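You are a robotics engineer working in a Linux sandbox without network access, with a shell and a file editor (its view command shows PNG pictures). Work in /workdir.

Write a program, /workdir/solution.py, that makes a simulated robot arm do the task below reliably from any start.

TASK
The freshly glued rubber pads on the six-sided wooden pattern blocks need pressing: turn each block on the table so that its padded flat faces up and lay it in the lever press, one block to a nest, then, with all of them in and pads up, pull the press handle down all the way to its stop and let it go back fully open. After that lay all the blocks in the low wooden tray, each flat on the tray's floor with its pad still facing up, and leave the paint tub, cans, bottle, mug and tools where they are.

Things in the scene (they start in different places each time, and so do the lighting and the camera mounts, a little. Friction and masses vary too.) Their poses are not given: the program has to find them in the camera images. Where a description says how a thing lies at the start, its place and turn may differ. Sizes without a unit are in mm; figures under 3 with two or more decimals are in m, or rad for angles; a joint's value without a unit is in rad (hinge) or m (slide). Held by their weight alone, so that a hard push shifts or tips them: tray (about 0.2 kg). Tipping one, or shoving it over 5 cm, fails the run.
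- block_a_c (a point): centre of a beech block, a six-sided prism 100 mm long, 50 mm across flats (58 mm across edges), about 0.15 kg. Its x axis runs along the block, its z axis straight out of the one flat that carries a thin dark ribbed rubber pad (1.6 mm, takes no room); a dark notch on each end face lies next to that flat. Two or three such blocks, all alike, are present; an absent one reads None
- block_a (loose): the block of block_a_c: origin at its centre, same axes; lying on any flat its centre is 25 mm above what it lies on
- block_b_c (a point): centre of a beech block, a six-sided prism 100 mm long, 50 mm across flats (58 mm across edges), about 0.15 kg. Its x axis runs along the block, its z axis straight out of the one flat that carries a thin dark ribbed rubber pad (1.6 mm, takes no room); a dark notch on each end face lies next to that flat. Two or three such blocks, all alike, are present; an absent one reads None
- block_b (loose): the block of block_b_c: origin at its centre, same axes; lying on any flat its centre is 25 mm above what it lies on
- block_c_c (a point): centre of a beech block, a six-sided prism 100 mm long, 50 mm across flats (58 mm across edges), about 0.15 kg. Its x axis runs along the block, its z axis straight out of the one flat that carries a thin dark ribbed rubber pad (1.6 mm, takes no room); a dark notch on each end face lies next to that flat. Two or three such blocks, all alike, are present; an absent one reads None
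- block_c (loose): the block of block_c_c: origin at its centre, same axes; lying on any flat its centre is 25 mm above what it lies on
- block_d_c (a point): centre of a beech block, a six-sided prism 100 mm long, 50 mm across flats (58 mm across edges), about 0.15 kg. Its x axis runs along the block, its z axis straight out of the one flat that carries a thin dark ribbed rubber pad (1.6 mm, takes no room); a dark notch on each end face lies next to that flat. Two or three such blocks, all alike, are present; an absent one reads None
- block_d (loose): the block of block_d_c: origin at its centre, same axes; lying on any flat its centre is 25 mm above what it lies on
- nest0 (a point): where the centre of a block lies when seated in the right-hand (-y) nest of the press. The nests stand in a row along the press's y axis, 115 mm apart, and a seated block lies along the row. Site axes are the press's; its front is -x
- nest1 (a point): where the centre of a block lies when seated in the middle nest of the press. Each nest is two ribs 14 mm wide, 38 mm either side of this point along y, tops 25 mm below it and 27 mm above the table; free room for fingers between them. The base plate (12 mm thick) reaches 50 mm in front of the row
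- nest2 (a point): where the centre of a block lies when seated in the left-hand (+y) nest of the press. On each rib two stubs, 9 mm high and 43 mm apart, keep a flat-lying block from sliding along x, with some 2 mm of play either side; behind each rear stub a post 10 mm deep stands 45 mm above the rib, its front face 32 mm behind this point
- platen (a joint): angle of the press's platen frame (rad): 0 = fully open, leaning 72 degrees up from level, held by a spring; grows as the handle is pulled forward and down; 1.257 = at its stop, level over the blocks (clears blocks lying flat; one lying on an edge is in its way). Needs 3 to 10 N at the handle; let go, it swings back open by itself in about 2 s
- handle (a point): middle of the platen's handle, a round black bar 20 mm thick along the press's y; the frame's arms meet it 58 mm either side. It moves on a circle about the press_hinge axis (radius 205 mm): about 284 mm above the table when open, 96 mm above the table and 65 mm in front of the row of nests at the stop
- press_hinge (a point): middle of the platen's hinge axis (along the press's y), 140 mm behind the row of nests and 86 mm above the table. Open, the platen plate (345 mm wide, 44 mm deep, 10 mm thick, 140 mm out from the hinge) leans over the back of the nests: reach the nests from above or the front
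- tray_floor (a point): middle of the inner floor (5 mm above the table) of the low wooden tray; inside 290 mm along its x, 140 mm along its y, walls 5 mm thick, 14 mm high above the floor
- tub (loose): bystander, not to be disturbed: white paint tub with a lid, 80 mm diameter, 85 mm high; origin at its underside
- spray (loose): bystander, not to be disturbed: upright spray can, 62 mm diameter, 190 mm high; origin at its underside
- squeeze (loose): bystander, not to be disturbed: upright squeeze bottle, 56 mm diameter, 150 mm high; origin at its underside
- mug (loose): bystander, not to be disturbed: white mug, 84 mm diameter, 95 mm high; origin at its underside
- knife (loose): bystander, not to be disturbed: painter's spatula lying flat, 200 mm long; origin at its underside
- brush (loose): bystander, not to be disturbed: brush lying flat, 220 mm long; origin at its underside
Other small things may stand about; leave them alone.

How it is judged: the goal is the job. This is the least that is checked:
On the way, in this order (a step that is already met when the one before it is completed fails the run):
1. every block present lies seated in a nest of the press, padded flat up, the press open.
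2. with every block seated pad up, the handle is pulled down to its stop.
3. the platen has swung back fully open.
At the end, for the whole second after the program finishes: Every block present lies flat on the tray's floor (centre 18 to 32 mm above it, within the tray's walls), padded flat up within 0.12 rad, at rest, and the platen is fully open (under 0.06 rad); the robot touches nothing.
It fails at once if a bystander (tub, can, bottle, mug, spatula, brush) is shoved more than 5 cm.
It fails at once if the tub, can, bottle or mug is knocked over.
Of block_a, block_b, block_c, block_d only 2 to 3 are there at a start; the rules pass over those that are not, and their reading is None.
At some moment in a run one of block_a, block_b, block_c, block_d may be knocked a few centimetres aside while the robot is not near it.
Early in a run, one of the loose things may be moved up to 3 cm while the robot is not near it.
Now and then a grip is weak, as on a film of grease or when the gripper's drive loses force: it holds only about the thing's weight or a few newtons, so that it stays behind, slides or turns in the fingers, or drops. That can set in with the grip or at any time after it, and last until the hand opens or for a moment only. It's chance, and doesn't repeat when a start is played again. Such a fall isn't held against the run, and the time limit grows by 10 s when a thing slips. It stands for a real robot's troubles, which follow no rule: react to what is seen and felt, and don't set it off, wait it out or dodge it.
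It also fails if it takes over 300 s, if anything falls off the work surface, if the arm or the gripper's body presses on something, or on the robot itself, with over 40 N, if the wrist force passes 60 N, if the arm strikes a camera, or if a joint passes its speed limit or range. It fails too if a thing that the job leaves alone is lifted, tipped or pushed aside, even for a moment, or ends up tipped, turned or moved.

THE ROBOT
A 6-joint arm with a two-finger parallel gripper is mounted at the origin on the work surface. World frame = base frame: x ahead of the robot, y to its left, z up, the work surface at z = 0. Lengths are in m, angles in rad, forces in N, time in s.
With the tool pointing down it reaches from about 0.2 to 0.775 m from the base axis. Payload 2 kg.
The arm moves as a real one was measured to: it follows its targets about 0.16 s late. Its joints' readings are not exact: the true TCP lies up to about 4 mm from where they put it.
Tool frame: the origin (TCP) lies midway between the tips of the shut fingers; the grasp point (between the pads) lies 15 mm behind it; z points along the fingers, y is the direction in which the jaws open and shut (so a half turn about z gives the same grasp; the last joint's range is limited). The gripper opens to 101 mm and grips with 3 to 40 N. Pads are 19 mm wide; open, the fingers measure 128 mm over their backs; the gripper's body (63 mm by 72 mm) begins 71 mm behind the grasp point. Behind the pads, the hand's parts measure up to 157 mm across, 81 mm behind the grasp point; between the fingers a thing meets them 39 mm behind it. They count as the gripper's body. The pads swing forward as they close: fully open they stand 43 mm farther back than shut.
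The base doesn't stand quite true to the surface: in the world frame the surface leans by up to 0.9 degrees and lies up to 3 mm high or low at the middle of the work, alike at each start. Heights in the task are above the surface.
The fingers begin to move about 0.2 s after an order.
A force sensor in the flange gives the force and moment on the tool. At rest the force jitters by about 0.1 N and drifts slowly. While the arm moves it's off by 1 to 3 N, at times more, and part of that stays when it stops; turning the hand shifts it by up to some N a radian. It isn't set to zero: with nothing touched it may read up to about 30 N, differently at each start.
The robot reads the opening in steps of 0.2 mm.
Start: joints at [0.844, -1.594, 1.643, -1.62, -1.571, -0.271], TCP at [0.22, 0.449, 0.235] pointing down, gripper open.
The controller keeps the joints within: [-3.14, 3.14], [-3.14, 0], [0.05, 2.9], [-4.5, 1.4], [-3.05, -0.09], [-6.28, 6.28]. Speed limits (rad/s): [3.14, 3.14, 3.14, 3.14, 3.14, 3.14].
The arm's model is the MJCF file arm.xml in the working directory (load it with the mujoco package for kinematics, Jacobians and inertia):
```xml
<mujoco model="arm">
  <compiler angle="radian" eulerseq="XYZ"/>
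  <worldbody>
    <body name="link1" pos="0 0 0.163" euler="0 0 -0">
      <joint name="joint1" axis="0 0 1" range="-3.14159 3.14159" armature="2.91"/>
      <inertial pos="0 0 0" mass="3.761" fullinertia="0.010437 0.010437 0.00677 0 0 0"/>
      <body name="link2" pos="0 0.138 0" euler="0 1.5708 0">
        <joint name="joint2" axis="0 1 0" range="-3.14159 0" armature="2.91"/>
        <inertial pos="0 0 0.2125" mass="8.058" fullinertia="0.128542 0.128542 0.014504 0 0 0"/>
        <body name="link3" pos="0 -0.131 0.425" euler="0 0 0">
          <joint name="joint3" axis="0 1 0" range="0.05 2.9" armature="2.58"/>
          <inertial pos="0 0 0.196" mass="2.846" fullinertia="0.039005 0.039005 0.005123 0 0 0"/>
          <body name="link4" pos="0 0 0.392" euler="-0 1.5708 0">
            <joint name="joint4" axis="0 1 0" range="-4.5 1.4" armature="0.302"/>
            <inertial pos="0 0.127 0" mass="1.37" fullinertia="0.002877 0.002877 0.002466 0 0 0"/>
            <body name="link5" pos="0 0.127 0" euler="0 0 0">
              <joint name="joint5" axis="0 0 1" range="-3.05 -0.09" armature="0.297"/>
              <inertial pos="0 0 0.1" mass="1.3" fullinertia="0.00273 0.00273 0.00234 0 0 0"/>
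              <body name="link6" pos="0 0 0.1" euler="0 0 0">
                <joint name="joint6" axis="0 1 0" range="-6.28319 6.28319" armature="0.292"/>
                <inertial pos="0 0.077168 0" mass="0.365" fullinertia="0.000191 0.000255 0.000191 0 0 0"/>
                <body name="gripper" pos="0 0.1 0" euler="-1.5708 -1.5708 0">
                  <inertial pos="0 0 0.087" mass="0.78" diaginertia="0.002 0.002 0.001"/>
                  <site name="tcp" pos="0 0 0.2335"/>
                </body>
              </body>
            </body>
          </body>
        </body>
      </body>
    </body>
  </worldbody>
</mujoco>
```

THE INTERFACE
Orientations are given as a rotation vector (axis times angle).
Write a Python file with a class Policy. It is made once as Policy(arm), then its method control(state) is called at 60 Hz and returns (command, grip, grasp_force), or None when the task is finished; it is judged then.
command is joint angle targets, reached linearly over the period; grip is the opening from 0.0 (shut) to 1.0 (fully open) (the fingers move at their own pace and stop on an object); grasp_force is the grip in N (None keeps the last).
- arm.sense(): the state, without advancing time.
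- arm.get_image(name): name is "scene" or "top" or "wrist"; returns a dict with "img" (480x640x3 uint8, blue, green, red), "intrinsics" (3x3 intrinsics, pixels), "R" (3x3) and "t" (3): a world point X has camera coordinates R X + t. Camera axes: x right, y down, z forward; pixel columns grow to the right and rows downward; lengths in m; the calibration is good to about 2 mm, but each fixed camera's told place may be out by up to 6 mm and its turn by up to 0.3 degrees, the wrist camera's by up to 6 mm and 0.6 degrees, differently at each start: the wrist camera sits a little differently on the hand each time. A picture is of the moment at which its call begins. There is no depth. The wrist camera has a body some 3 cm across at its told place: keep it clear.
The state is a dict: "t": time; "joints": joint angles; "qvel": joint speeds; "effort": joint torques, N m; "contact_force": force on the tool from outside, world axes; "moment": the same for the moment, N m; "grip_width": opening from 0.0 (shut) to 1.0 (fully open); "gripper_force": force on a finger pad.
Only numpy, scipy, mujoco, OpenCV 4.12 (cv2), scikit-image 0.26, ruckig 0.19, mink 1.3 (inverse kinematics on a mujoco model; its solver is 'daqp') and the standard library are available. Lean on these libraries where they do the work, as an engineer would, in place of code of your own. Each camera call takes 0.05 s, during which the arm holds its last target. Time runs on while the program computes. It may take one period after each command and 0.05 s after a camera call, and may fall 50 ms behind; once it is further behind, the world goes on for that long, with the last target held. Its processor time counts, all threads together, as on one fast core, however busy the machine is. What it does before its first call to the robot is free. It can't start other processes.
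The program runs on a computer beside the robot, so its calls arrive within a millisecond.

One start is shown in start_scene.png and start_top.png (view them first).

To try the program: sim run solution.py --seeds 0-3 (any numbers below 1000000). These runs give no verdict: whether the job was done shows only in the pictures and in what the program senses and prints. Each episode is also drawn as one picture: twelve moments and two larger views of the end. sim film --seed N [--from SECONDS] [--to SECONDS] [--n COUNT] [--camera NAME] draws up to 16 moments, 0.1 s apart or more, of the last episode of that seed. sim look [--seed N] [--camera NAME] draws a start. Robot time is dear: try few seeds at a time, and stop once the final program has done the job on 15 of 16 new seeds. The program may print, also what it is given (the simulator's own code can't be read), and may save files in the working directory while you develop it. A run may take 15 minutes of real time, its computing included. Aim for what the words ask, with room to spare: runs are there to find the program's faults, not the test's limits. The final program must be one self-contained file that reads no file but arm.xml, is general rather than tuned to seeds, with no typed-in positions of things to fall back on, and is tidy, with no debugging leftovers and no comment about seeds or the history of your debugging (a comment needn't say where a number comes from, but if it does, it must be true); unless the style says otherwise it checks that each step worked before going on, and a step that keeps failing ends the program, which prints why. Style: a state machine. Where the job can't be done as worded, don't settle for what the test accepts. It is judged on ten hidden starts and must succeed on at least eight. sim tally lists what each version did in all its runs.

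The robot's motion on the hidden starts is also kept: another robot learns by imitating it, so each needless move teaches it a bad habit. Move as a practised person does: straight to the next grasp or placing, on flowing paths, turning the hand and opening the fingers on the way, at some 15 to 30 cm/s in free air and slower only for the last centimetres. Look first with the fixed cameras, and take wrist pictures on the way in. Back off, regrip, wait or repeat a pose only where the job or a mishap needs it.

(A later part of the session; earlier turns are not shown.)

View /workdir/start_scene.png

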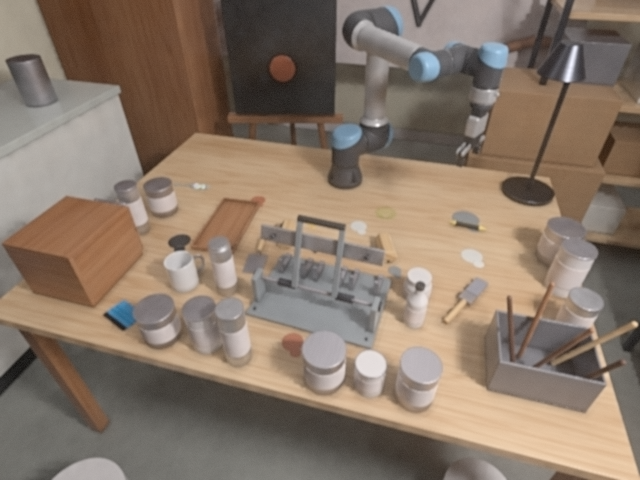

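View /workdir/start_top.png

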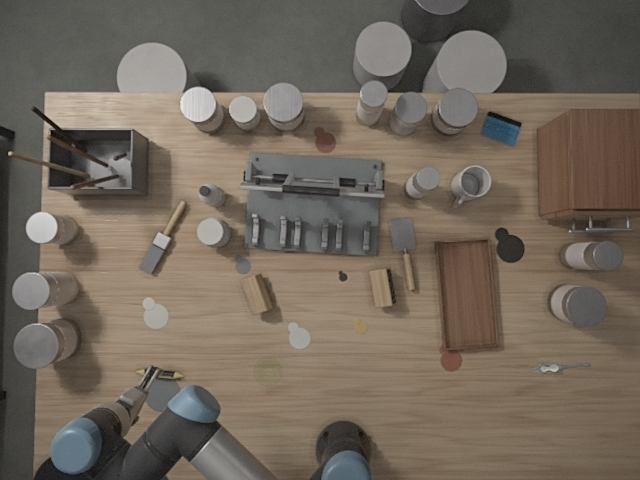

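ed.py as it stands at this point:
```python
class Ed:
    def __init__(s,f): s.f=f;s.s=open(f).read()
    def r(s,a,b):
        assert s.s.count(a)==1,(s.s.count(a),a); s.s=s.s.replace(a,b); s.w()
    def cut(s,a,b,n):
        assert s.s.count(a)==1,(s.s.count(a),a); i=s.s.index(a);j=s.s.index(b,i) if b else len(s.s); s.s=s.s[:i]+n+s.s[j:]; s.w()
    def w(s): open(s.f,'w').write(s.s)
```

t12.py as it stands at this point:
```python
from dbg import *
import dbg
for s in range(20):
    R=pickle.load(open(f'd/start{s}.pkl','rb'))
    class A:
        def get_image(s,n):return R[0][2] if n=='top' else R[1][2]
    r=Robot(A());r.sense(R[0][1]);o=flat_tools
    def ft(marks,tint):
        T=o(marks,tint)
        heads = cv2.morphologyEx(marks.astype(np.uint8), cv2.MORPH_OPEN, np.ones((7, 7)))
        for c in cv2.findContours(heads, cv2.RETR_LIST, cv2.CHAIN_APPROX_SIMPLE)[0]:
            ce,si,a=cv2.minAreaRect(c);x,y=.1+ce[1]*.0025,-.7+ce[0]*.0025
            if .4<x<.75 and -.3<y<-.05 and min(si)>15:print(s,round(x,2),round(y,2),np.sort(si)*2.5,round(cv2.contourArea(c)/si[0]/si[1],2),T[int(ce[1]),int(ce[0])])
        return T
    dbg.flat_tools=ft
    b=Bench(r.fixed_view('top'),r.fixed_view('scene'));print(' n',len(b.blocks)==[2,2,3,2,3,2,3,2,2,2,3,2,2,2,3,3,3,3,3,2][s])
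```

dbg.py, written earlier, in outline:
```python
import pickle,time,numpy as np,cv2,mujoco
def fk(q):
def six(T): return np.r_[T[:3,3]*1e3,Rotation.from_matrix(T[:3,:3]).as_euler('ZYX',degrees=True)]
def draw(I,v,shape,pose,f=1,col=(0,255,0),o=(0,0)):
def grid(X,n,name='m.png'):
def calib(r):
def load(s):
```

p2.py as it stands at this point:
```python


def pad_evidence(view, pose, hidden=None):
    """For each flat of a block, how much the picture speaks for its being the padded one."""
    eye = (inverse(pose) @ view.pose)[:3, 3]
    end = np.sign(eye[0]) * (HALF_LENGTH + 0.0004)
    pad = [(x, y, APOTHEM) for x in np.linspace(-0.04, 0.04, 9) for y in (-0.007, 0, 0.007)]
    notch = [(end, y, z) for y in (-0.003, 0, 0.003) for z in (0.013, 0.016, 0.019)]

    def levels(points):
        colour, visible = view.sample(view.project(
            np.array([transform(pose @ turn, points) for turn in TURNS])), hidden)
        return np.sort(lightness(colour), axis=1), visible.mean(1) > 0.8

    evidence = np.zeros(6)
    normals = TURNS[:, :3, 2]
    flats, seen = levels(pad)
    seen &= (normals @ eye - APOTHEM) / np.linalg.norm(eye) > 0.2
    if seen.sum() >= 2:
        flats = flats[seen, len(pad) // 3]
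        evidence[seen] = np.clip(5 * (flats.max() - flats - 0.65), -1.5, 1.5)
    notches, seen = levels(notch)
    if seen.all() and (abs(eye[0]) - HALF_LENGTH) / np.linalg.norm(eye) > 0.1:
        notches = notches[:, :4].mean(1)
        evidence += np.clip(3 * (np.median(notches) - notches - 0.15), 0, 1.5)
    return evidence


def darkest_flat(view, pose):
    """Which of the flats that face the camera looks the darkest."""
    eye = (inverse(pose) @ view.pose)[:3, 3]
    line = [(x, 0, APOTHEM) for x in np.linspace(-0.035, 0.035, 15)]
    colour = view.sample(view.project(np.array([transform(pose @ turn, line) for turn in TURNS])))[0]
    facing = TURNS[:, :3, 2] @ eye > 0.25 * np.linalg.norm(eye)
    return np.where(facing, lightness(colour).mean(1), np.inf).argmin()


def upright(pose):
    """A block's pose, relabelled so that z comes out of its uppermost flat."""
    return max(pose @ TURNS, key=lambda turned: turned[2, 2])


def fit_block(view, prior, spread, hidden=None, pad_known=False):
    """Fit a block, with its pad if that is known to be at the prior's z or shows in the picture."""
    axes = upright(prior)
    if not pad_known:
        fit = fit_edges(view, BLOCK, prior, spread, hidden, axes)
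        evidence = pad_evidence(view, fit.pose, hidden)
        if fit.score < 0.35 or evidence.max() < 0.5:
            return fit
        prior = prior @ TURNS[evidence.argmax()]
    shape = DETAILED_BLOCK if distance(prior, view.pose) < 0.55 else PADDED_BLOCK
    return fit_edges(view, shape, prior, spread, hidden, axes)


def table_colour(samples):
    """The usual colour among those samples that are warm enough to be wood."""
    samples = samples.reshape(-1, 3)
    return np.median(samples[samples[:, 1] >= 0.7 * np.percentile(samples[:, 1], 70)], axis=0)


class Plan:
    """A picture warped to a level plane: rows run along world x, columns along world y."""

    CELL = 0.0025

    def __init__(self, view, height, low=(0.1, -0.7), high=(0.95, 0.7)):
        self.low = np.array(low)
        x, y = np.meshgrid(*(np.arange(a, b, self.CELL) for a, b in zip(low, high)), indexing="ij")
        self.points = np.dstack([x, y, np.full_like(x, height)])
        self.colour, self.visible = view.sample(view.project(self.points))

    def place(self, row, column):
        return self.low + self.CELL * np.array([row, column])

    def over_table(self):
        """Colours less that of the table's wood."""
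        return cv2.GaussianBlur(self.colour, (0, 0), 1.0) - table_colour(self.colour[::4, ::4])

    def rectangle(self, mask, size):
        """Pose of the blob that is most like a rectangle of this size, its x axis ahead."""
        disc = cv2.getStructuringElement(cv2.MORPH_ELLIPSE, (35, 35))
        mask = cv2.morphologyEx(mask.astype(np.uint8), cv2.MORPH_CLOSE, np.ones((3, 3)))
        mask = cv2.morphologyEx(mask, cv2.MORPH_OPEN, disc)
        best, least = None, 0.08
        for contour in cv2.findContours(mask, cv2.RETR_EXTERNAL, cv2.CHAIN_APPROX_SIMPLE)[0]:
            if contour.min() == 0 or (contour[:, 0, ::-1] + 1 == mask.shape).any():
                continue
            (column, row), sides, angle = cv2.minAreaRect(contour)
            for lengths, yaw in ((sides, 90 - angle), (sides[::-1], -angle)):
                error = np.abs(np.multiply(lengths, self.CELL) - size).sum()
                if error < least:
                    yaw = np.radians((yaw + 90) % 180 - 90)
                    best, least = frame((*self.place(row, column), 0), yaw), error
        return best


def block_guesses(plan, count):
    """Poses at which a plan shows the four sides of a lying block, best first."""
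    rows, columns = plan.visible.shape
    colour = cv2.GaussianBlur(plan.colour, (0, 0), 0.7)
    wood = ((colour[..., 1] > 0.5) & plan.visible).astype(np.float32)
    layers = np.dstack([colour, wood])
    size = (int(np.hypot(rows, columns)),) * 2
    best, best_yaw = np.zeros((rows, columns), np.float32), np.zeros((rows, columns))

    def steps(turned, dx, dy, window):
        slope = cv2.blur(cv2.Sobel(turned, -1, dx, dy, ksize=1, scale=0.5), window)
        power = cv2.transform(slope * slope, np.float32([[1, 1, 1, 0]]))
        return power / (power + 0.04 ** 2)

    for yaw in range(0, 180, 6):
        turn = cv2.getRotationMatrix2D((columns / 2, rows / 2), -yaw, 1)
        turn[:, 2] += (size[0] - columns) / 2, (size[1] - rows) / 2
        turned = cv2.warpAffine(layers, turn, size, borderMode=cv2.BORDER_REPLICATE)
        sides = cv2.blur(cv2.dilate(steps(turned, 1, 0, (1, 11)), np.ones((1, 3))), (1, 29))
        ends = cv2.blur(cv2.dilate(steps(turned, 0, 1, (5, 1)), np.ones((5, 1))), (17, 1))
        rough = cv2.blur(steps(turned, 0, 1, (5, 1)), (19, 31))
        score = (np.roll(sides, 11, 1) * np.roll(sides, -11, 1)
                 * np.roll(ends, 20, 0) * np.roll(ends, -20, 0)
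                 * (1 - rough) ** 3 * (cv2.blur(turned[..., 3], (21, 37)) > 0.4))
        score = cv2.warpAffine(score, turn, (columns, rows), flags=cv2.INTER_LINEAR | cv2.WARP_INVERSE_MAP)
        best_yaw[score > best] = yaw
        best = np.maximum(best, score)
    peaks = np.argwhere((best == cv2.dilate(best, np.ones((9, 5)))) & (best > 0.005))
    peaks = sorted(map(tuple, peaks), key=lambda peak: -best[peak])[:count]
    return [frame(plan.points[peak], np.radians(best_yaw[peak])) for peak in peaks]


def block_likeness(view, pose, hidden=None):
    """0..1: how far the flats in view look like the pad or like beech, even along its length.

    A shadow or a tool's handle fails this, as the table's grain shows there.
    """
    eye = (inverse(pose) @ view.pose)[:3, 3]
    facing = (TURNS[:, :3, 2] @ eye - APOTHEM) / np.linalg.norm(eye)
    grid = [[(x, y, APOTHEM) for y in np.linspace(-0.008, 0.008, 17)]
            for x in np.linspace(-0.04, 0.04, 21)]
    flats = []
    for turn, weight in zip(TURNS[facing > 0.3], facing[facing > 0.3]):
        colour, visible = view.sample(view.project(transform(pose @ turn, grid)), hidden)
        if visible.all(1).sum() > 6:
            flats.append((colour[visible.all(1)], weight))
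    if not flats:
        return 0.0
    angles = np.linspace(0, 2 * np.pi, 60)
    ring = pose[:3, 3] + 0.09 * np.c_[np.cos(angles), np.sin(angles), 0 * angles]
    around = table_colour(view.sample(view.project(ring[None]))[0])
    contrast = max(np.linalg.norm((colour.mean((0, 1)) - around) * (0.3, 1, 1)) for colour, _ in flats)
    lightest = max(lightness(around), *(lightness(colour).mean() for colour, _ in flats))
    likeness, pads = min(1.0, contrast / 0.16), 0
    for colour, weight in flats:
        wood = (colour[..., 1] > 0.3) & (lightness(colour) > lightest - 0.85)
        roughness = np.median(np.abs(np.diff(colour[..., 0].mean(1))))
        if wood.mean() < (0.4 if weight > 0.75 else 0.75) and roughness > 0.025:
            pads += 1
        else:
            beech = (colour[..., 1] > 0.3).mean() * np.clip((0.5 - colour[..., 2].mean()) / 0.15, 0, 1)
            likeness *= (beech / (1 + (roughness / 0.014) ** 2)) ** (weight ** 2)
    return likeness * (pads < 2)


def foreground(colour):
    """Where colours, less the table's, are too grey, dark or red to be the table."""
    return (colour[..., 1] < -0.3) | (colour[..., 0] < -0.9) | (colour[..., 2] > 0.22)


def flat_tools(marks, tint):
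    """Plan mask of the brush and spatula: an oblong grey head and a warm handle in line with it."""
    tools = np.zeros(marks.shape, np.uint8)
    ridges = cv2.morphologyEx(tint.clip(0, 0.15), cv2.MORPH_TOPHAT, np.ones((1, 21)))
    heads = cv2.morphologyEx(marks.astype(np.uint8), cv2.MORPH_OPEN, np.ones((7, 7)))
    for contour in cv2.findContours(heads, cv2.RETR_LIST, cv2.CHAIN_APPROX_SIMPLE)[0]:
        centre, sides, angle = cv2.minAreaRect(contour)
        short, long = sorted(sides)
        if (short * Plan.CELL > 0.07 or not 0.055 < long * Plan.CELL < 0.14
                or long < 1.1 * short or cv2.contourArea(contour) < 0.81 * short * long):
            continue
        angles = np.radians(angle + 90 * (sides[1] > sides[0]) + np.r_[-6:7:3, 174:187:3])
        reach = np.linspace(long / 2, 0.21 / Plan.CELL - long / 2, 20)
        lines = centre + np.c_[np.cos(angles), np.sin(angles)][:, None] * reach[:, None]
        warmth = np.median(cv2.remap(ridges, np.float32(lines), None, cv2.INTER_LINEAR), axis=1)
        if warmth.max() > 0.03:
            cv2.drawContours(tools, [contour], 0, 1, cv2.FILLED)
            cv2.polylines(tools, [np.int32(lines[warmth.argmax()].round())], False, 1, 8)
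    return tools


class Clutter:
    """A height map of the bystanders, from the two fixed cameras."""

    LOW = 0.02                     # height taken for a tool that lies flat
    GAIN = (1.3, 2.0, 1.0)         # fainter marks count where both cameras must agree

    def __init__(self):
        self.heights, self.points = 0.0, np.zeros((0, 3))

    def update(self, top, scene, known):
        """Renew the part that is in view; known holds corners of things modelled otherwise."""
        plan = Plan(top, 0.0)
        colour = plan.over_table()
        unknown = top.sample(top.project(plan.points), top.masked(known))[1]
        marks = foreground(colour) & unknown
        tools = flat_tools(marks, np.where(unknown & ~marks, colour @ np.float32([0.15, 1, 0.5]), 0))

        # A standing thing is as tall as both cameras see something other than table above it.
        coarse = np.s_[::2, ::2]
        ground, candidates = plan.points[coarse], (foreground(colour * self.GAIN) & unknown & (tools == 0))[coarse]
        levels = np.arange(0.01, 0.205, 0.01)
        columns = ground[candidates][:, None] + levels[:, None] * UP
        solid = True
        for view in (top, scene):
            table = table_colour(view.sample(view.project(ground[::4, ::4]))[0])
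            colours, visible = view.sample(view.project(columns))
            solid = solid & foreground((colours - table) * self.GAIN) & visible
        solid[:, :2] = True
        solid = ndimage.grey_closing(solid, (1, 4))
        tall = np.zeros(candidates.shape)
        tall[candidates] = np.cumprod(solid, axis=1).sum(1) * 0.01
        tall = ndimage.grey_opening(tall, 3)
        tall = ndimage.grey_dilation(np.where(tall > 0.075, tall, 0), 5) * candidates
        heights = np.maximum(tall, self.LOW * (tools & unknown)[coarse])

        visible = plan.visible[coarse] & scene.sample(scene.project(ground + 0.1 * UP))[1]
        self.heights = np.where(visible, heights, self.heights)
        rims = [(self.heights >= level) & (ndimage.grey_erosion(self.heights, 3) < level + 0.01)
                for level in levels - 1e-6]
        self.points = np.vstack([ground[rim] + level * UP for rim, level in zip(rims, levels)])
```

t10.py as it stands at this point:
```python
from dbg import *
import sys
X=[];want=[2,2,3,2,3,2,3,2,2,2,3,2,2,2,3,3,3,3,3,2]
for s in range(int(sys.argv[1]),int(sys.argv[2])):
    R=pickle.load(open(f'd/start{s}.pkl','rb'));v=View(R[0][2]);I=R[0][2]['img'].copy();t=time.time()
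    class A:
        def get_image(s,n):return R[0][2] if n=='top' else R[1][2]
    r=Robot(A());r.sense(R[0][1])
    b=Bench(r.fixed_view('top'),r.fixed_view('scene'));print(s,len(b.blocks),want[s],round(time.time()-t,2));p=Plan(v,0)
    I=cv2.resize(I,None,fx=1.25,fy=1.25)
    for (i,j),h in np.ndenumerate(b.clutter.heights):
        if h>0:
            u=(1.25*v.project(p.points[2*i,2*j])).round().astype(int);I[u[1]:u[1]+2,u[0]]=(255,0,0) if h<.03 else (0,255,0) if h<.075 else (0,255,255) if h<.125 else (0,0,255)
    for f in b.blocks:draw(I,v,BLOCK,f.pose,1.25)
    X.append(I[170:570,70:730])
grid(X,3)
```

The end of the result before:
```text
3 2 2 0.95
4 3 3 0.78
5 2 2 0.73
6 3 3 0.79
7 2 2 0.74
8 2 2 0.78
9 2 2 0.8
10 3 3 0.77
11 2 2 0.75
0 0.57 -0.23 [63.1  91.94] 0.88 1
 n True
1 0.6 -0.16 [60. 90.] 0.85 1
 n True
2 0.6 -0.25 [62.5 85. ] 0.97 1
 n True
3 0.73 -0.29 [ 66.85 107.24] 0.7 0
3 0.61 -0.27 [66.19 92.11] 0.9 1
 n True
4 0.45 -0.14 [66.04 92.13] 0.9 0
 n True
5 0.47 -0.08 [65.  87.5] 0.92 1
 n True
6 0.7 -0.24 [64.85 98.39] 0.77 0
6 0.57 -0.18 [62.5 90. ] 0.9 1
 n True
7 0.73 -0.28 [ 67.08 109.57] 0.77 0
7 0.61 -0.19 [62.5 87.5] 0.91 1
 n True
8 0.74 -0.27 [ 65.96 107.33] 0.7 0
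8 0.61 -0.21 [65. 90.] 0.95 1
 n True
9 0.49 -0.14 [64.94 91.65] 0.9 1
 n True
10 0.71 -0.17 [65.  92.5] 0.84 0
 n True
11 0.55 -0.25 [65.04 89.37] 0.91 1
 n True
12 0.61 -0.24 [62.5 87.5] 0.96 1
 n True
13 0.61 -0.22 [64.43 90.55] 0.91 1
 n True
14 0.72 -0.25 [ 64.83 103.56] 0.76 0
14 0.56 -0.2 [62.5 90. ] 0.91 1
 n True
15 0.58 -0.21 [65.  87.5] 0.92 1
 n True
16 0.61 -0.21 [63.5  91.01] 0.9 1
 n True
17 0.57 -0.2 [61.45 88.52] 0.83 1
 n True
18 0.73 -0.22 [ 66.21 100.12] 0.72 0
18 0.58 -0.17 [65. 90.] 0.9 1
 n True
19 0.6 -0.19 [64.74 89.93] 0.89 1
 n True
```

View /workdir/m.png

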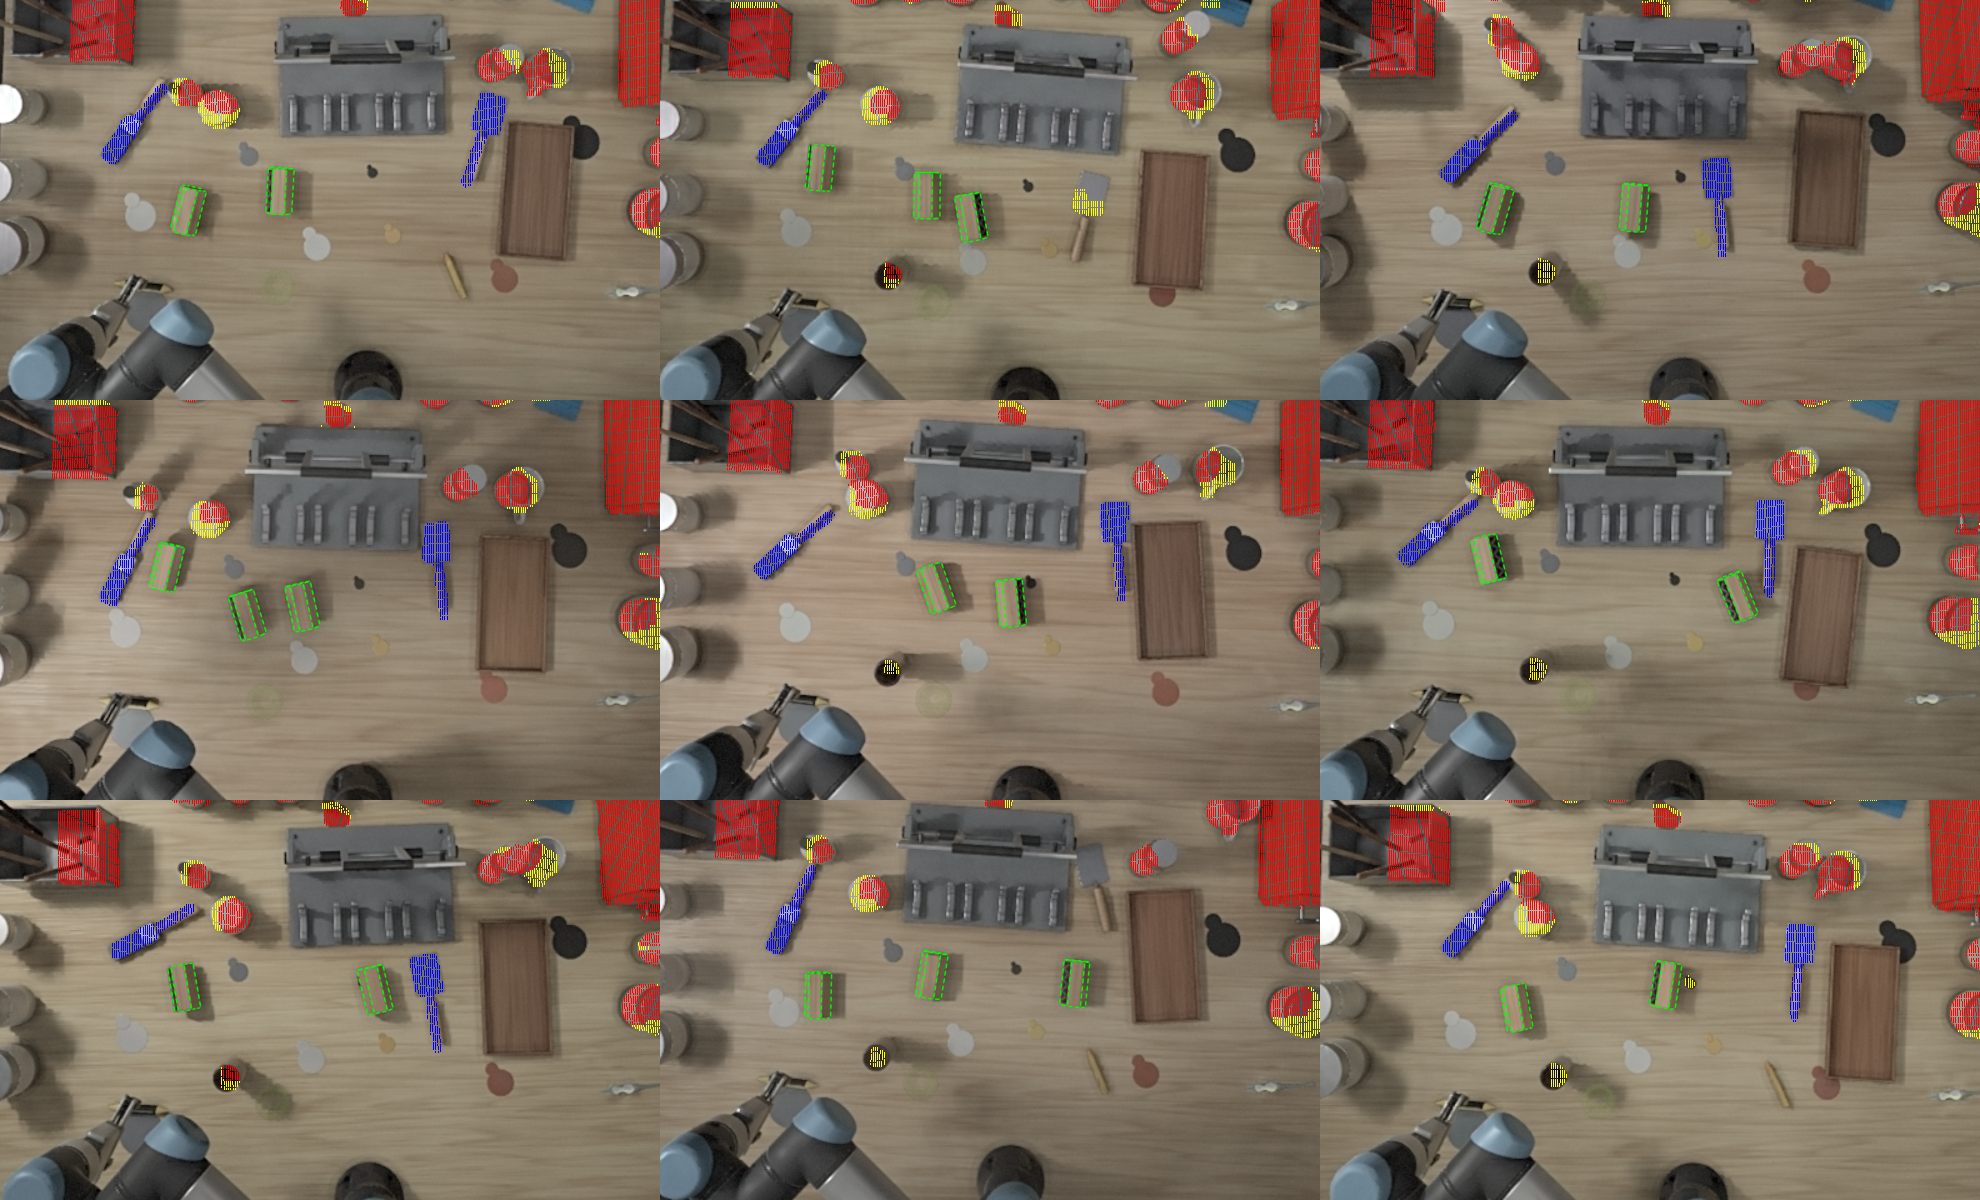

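```bash
cd /workdir && grep -n "GAIN\|grey_closing" p2.py; cat > e2.py <<'E'
from ed import Ed
e=Ed('p2.py')
e.r("np.where(unknown & ~marks, colour @ np.float32([0.15, 1, 0.5]), 0))","unknown * (colour @ np.float32([0.15, 1, 0.5])))")
e.r("""        ground, candidates = plan.points[coarse], (foreground(colour * self.GAIN) & unknown & (tools == 0))[coarse]
""","""        ground = plan.points[coarse]
        candidates = (foreground(colour * self.GAIN) & unknown & (tools == 0))[coarse]
        candidates = ndimage.binary_opening(candidates, np.ones((5, 5)))
""")
E
python3 e2.py; python3 t12.py | grep -v "1$" | tr '\n' ';'; sed -i 's/X.append(I\[170:570,70:730\])/X.append(cv2.resize(I[170:530,90:700],None,fx=.8,fy=.8,interpolation=cv2.INTER_AREA))/; s/grid(X,3)/grid(X,4)/' t10.py; python3 t10.py 0 20 >/dev/null
```

View /workdir/m.png

```text
193:    GAIN = (1.3, 2.0, 1.0)         # fainter marks count where both cameras must agree
208:        ground, candidates = plan.points[coarse], (foreground(colour * self.GAIN) & unknown & (tools == 0))[coarse]
215:            solid = solid & foreground((colours - table) * self.GAIN) & visible
217:        solid = ndimage.grey_closing(solid, (1, 4))
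 n True; n True; n True;3 0.73 -0.29 [ 66.85 107.24] 0.7 0; n True;4 0.45 -0.14 [66.04 92.13] 0.9 0; n True; n True;6 0.7 -0.24 [64.85 98.39] 0.77 0; n True;7 0.73 -0.28 [ 67.08 109.57] 0.77 0; n True;8 0.74 -0.27 [ 65.96 107.33] 0.7 0; n True; n True;10 0.71 -0.17 [65.  92.5] 0.84 0; n True; n True; n True; n True;14 0.72 -0.25 [ 64.83 103.56] 0.76 0; n True; n True; n True; n True;18 0.73 -0.22 [ 66.21 100.12] 0.72 0; n True; n True;
```

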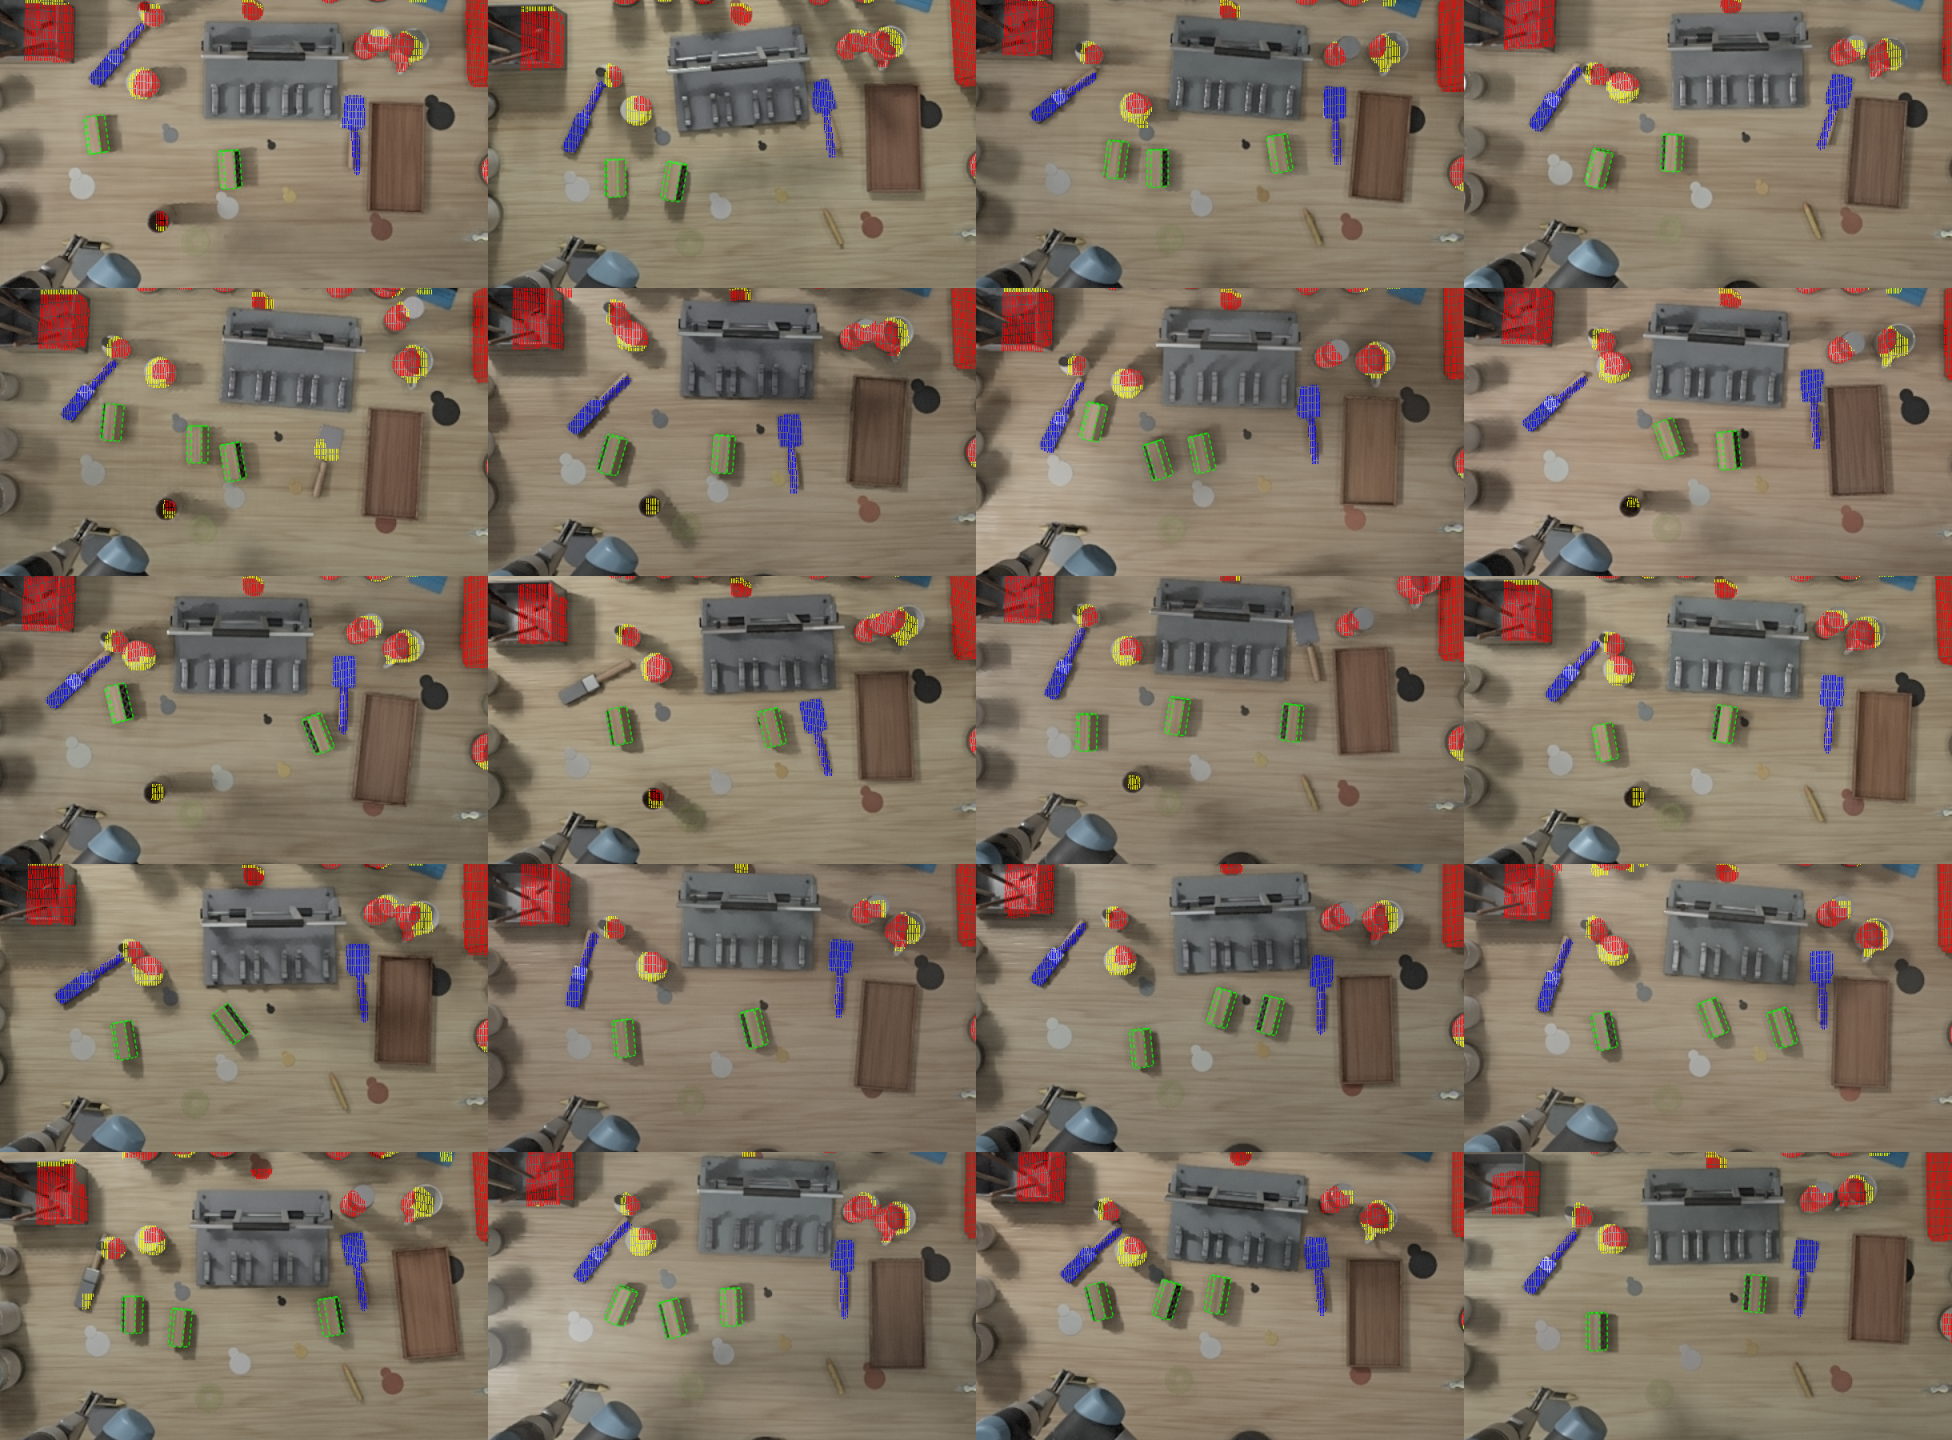

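```bash
cd /workdir && cat > t13.py <<'E'
from dbg import *
import dbg
for s in range(20):
    R=pickle.load(open(f'd/start{s}.pkl','rb'))
    class A:
        def get_image(s,n):return R[0][2] if n=='top' else R[1][2]
    r=Robot(A());r.sense(R[0][1]);o=flat_tools
    def ft(marks,tint):
        T=o(marks,tint);print(s,end=': ')
        RR=[cv2.morphologyEx(t, cv2.MORPH_TOPHAT, np.ones(k)) for t,k in((tint.clip(0,.15),(1,21)),(tint.clip(0,.5),(1,21)),(tint.clip(0,.5),(17,17)))]
        heads = cv2.morphologyEx(marks.astype(np.uint8), cv2.MORPH_OPEN, np.ones((7, 7)))
        for c in cv2.findContours(heads, cv2.RETR_LIST, cv2.CHAIN_APPROX_SIMPLE)[0]:
            ce,si,a=cv2.minAreaRect(c);x,y=.1+ce[1]*.0025,-.7+ce[0]*.0025;sh,lo=sorted(si)
            if sh>28 or not 22<lo<56 or lo<1.1*sh or cv2.contourArea(c)<.75*sh*lo or x>.75 or abs(y)>.64:continue
            an=np.radians(a+90*(si[1]>si[0])+np.r_[-6:7:3,174:187:3]);li=ce+np.c_[np.cos(an),np.sin(an)][:,None]*np.linspace(lo/2,84-lo/2,20)[:,None]
            print(f'({x:.2f},{y:.2f}) {sh*2.5:.0f}x{lo*2.5:.0f} f{cv2.contourArea(c)/sh/lo:.2f}',[int(1e3*np.median(cv2.remap(q,np.float32(li),None,1),axis=1).max()) for q in RR],T[int(ce[1]),int(ce[0])],end=' | ')
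        print();return T
    dbg.flat_tools=ft
    b=Bench(r.fixed_view('top'),r.fixed_view('scene'))
E
python3 t13.py
```

```text
0: (0.70,0.46) 44x116 f0.87 [133, 288, 315] 1 | (0.56,-0.47) 58x70 f0.83 [1, 1, 13] 0 | (0.57,-0.23) 63x92 f0.88 [78, 171, 185] 1 | (0.37,0.53) 70x82 f0.76 [0, 0, 0] 0 | (0.31,0.12) 55x65 f0.80 [0, 0, 0] 0 | 
1: (0.60,-0.16) 60x90 f0.85 [56, 60, 74] 1 | (0.55,-0.47) 40x68 f0.86 [0, 0, 18] 0 | (0.52,-0.63) 49x61 f0.76 [0, 0, 0] 0 | (0.52,0.54) 42x116 f0.88 [61, 206, 231] 1 | (0.30,0.13) 58x70 f0.78 [0, 0, 0] 0 | (0.24,-0.29) 62x75 f0.77 [0, 0, 0] 0 | 
2: (0.74,0.45) 55x68 f0.82 [2, 2, 57] 0 | (0.60,-0.25) 62x85 f0.97 [89, 178, 167] 1 | (0.58,0.56) 42x115 f0.86 [33, 175, 228] 1 | (0.37,0.53) 70x82 f0.77 [0, 0, 0] 0 | (0.31,0.12) 55x68 f0.81 [1, 1, 4] 0 | (0.26,-0.30) 62x75 f0.77 [0, 0, 0] 0 | 
3: (0.61,-0.27) 66x92 f0.90 [91, 101, 112] 1 | (0.55,-0.49) 39x66 f0.79 [5, 5, 31] 0 | (0.53,0.57) 45x117 f0.86 [149, 206, 206] 1 | (0.37,0.52) 70x82 f0.75 [0, 0, 0] 0 | (0.31,0.12) 58x68 f0.79 [1, 1, 12] 0 | (0.25,-0.30) 60x72 f0.81 [0, 0, 0] 0 | 
4: (0.72,0.47) 55x75 f0.80 [0, 0, 6] 0 | (0.56,0.58) 45x116 f0.86 [143, 256, 273] 1 | (0.45,-0.14) 66x92 f0.90 [21, 159, 166] 0 | 
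5: (0.52,0.49) 43x115 f0.86 [124, 192, 196] 1 | (0.47,-0.08) 65x88 f0.92 [46, 46, 52] 1 | (0.37,0.53) 70x82 f0.77 [0, 0, 0] 0 | (0.31,0.12) 60x70 f0.78 [0, 0, 0] 0 | (0.25,-0.29) 60x72 f0.80 [0, 0, 8] 0 | 
6: (0.70,-0.24) 65x98 f0.77 [0, 0, 0] 0 | (0.55,-0.47) 50x58 f0.87 [3, 4, 17] 0 | (0.57,-0.18) 62x90 f0.90 [104, 104, 108] 1 | (0.47,0.54) 44x118 f0.87 [90, 97, 109] 1 | (0.31,0.12) 55x65 f0.79 [3, 3, 6] 0 | 
7: (0.73,-0.28) 67x110 f0.77 [0, 0, 0] 0 | (0.61,-0.19) 62x88 f0.91 [51, 99, 94] 1 | (0.51,0.57) 45x117 f0.88 [150, 252, 252] 1 | (0.37,0.52) 70x82 f0.76 [2, 2, 19] 0 | (0.31,0.12) 58x68 f0.79 [19, 19, 26] 0 | (0.25,-0.30) 60x72 f0.79 [0, 0, 0] 0 | 
8: (0.61,-0.21) 65x90 f0.95 [90, 150, 162] 1 | (0.54,0.57) 44x117 f0.87 [42, 135, 156] 1 | (0.37,0.52) 70x82 f0.78 [0, 0, 0] 0 | (0.31,0.12) 55x65 f0.78 [0, 0, 14] 0 | 
9: (0.74,0.39) 52x60 f0.75 [0, 0, 0] 0 | (0.58,0.52) 42x114 f0.85 [1, 161, 267] 0 | (0.57,-0.47) 68x88 f0.77 [0, 0, 41] 0 | (0.49,-0.14) 65x92 f0.90 [150, 268, 268] 1 | (0.38,0.53) 68x82 f0.78 [4, 4, 6] 0 | (0.31,0.13) 55x68 f0.78 [0, 0, 5] 0 | (0.26,-0.29) 60x75 f0.79 [0, 0, 3] 0 | 
10: (0.71,-0.17) 65x92 f0.84 [23, 43, 62] 0 | (0.55,0.54) 44x115 f0.86 [122, 221, 239] 1 | (0.40,-0.59) 30x62 f0.76 [0, 0, 0] 0 | (0.37,0.53) 70x82 f0.78 [0, 0, 0] 0 | (0.31,0.12) 55x68 f0.79 [0, 0, 0] 0 | (0.25,-0.29) 60x72 f0.80 [2, 2, 17] 0 | 
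11: (0.58,0.52) 44x116 f0.87 [147, 346, 349] 1 | (0.55,-0.25) 65x89 f0.91 [87, 176, 173] 1 | (0.36,0.52) 70x82 f0.76 [3, 3, 8] 0 | (0.30,0.12) 58x68 f0.80 [9, 9, 14] 0 | 
12: (0.61,-0.24) 62x88 f0.96 [115, 190, 202] 1 | (0.55,-0.48) 32x58 f0.88 [0, 0, 19] 0 | (0.53,0.56) 42x115 f0.86 [45, 185, 224] 1 | (0.37,0.53) 68x82 f0.77 [0, 0, 2] 0 | (0.31,0.13) 55x68 f0.79 [0, 0, 0] 0 | (0.25,-0.29) 60x72 f0.80 [6, 6, 17] 0 | 
13: (0.61,-0.22) 64x91 f0.91 [91, 109, 104] 1 | (0.56,-0.46) 60x72 f0.77 [0, 0, 31] 0 | (0.54,0.54) 43x116 f0.88 [121, 123, 142] 1 | (0.37,0.53) 70x85 f0.75 [0, 0, 0] 0 | (0.31,0.12) 58x68 f0.77 [0, 0, 17] 0 | 
14: (0.72,-0.25) 65x104 f0.76 [0, 0, 0] 0 | (0.69,0.38) 55x62 f0.81 [2, 2, 21] 0 | (0.56,-0.20) 62x90 f0.91 [108, 128, 126] 1 | (0.55,0.57) 43x116 f0.88 [130, 223, 228] 1 | (0.36,0.53) 70x82 f0.76 [4, 4, 7] 0 | (0.30,0.13) 55x68 f0.79 [0, 0, 0] 0 | 
15: (0.58,-0.21) 65x88 f0.92 [118, 134, 137] 1 | (0.55,-0.46) 58x65 f0.82 [2, 2, 16] 0 | (0.50,0.56) 42x116 f0.86 [101, 106, 113] 1 | (0.37,0.53) 70x82 f0.77 [0, 0, 0] 0 | (0.31,0.12) 58x70 f0.76 [0, 0, 1] 0 | 
16: (0.63,0.48) 52x68 f0.83 [8, 8, 54] 0 | (0.61,-0.21) 64x91 f0.90 [100, 221, 249] 1 | (0.52,0.55) 43x116 f0.86 [6, 6, 8] 0 | (0.31,0.12) 58x70 f0.78 [0, 0, 2] 0 | (0.24,-0.30) 62x72 f0.79 [5, 5, 16] 0 | 
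17: (0.57,-0.20) 61x89 f0.83 [112, 145, 142] 1 | (0.54,0.51) 40x115 f0.87 [98, 131, 162] 1 | (0.30,0.13) 55x65 f0.79 [1, 1, 7] 0 | 
18: (0.69,0.44) 55x70 f0.79 [8, 8, 29] 0 | (0.58,-0.17) 65x90 f0.90 [50, 50, 62] 1 | (0.53,0.51) 45x115 f0.87 [118, 118, 125] 1 | (0.31,0.13) 60x70 f0.76 [0, 0, 9] 0 | (0.23,-0.29) 42x62 f0.82 [0, 0, 0] 0 | 
19: (0.71,0.45) 52x68 f0.77 [0, 0, 0] 0 | (0.60,-0.19) 65x90 f0.89 [90, 233, 263] 1 | (0.54,-0.64) 50x60 f0.83 [0, 0, 0] 0 | (0.54,0.56) 43x115 f0.87 [150, 203, 203] 1 | (0.41,-0.59) 28x58 f0.76 [0, 0, 0] 0 | (0.37,0.53) 65x80 f0.77 [0, 0, 0] 0 | (0.31,0.13) 55x65 f0.77 [2, 2, 16] 0 | (0.26,-0.29) 62x75 f0.77 [11, 24, 26] 0 |
```

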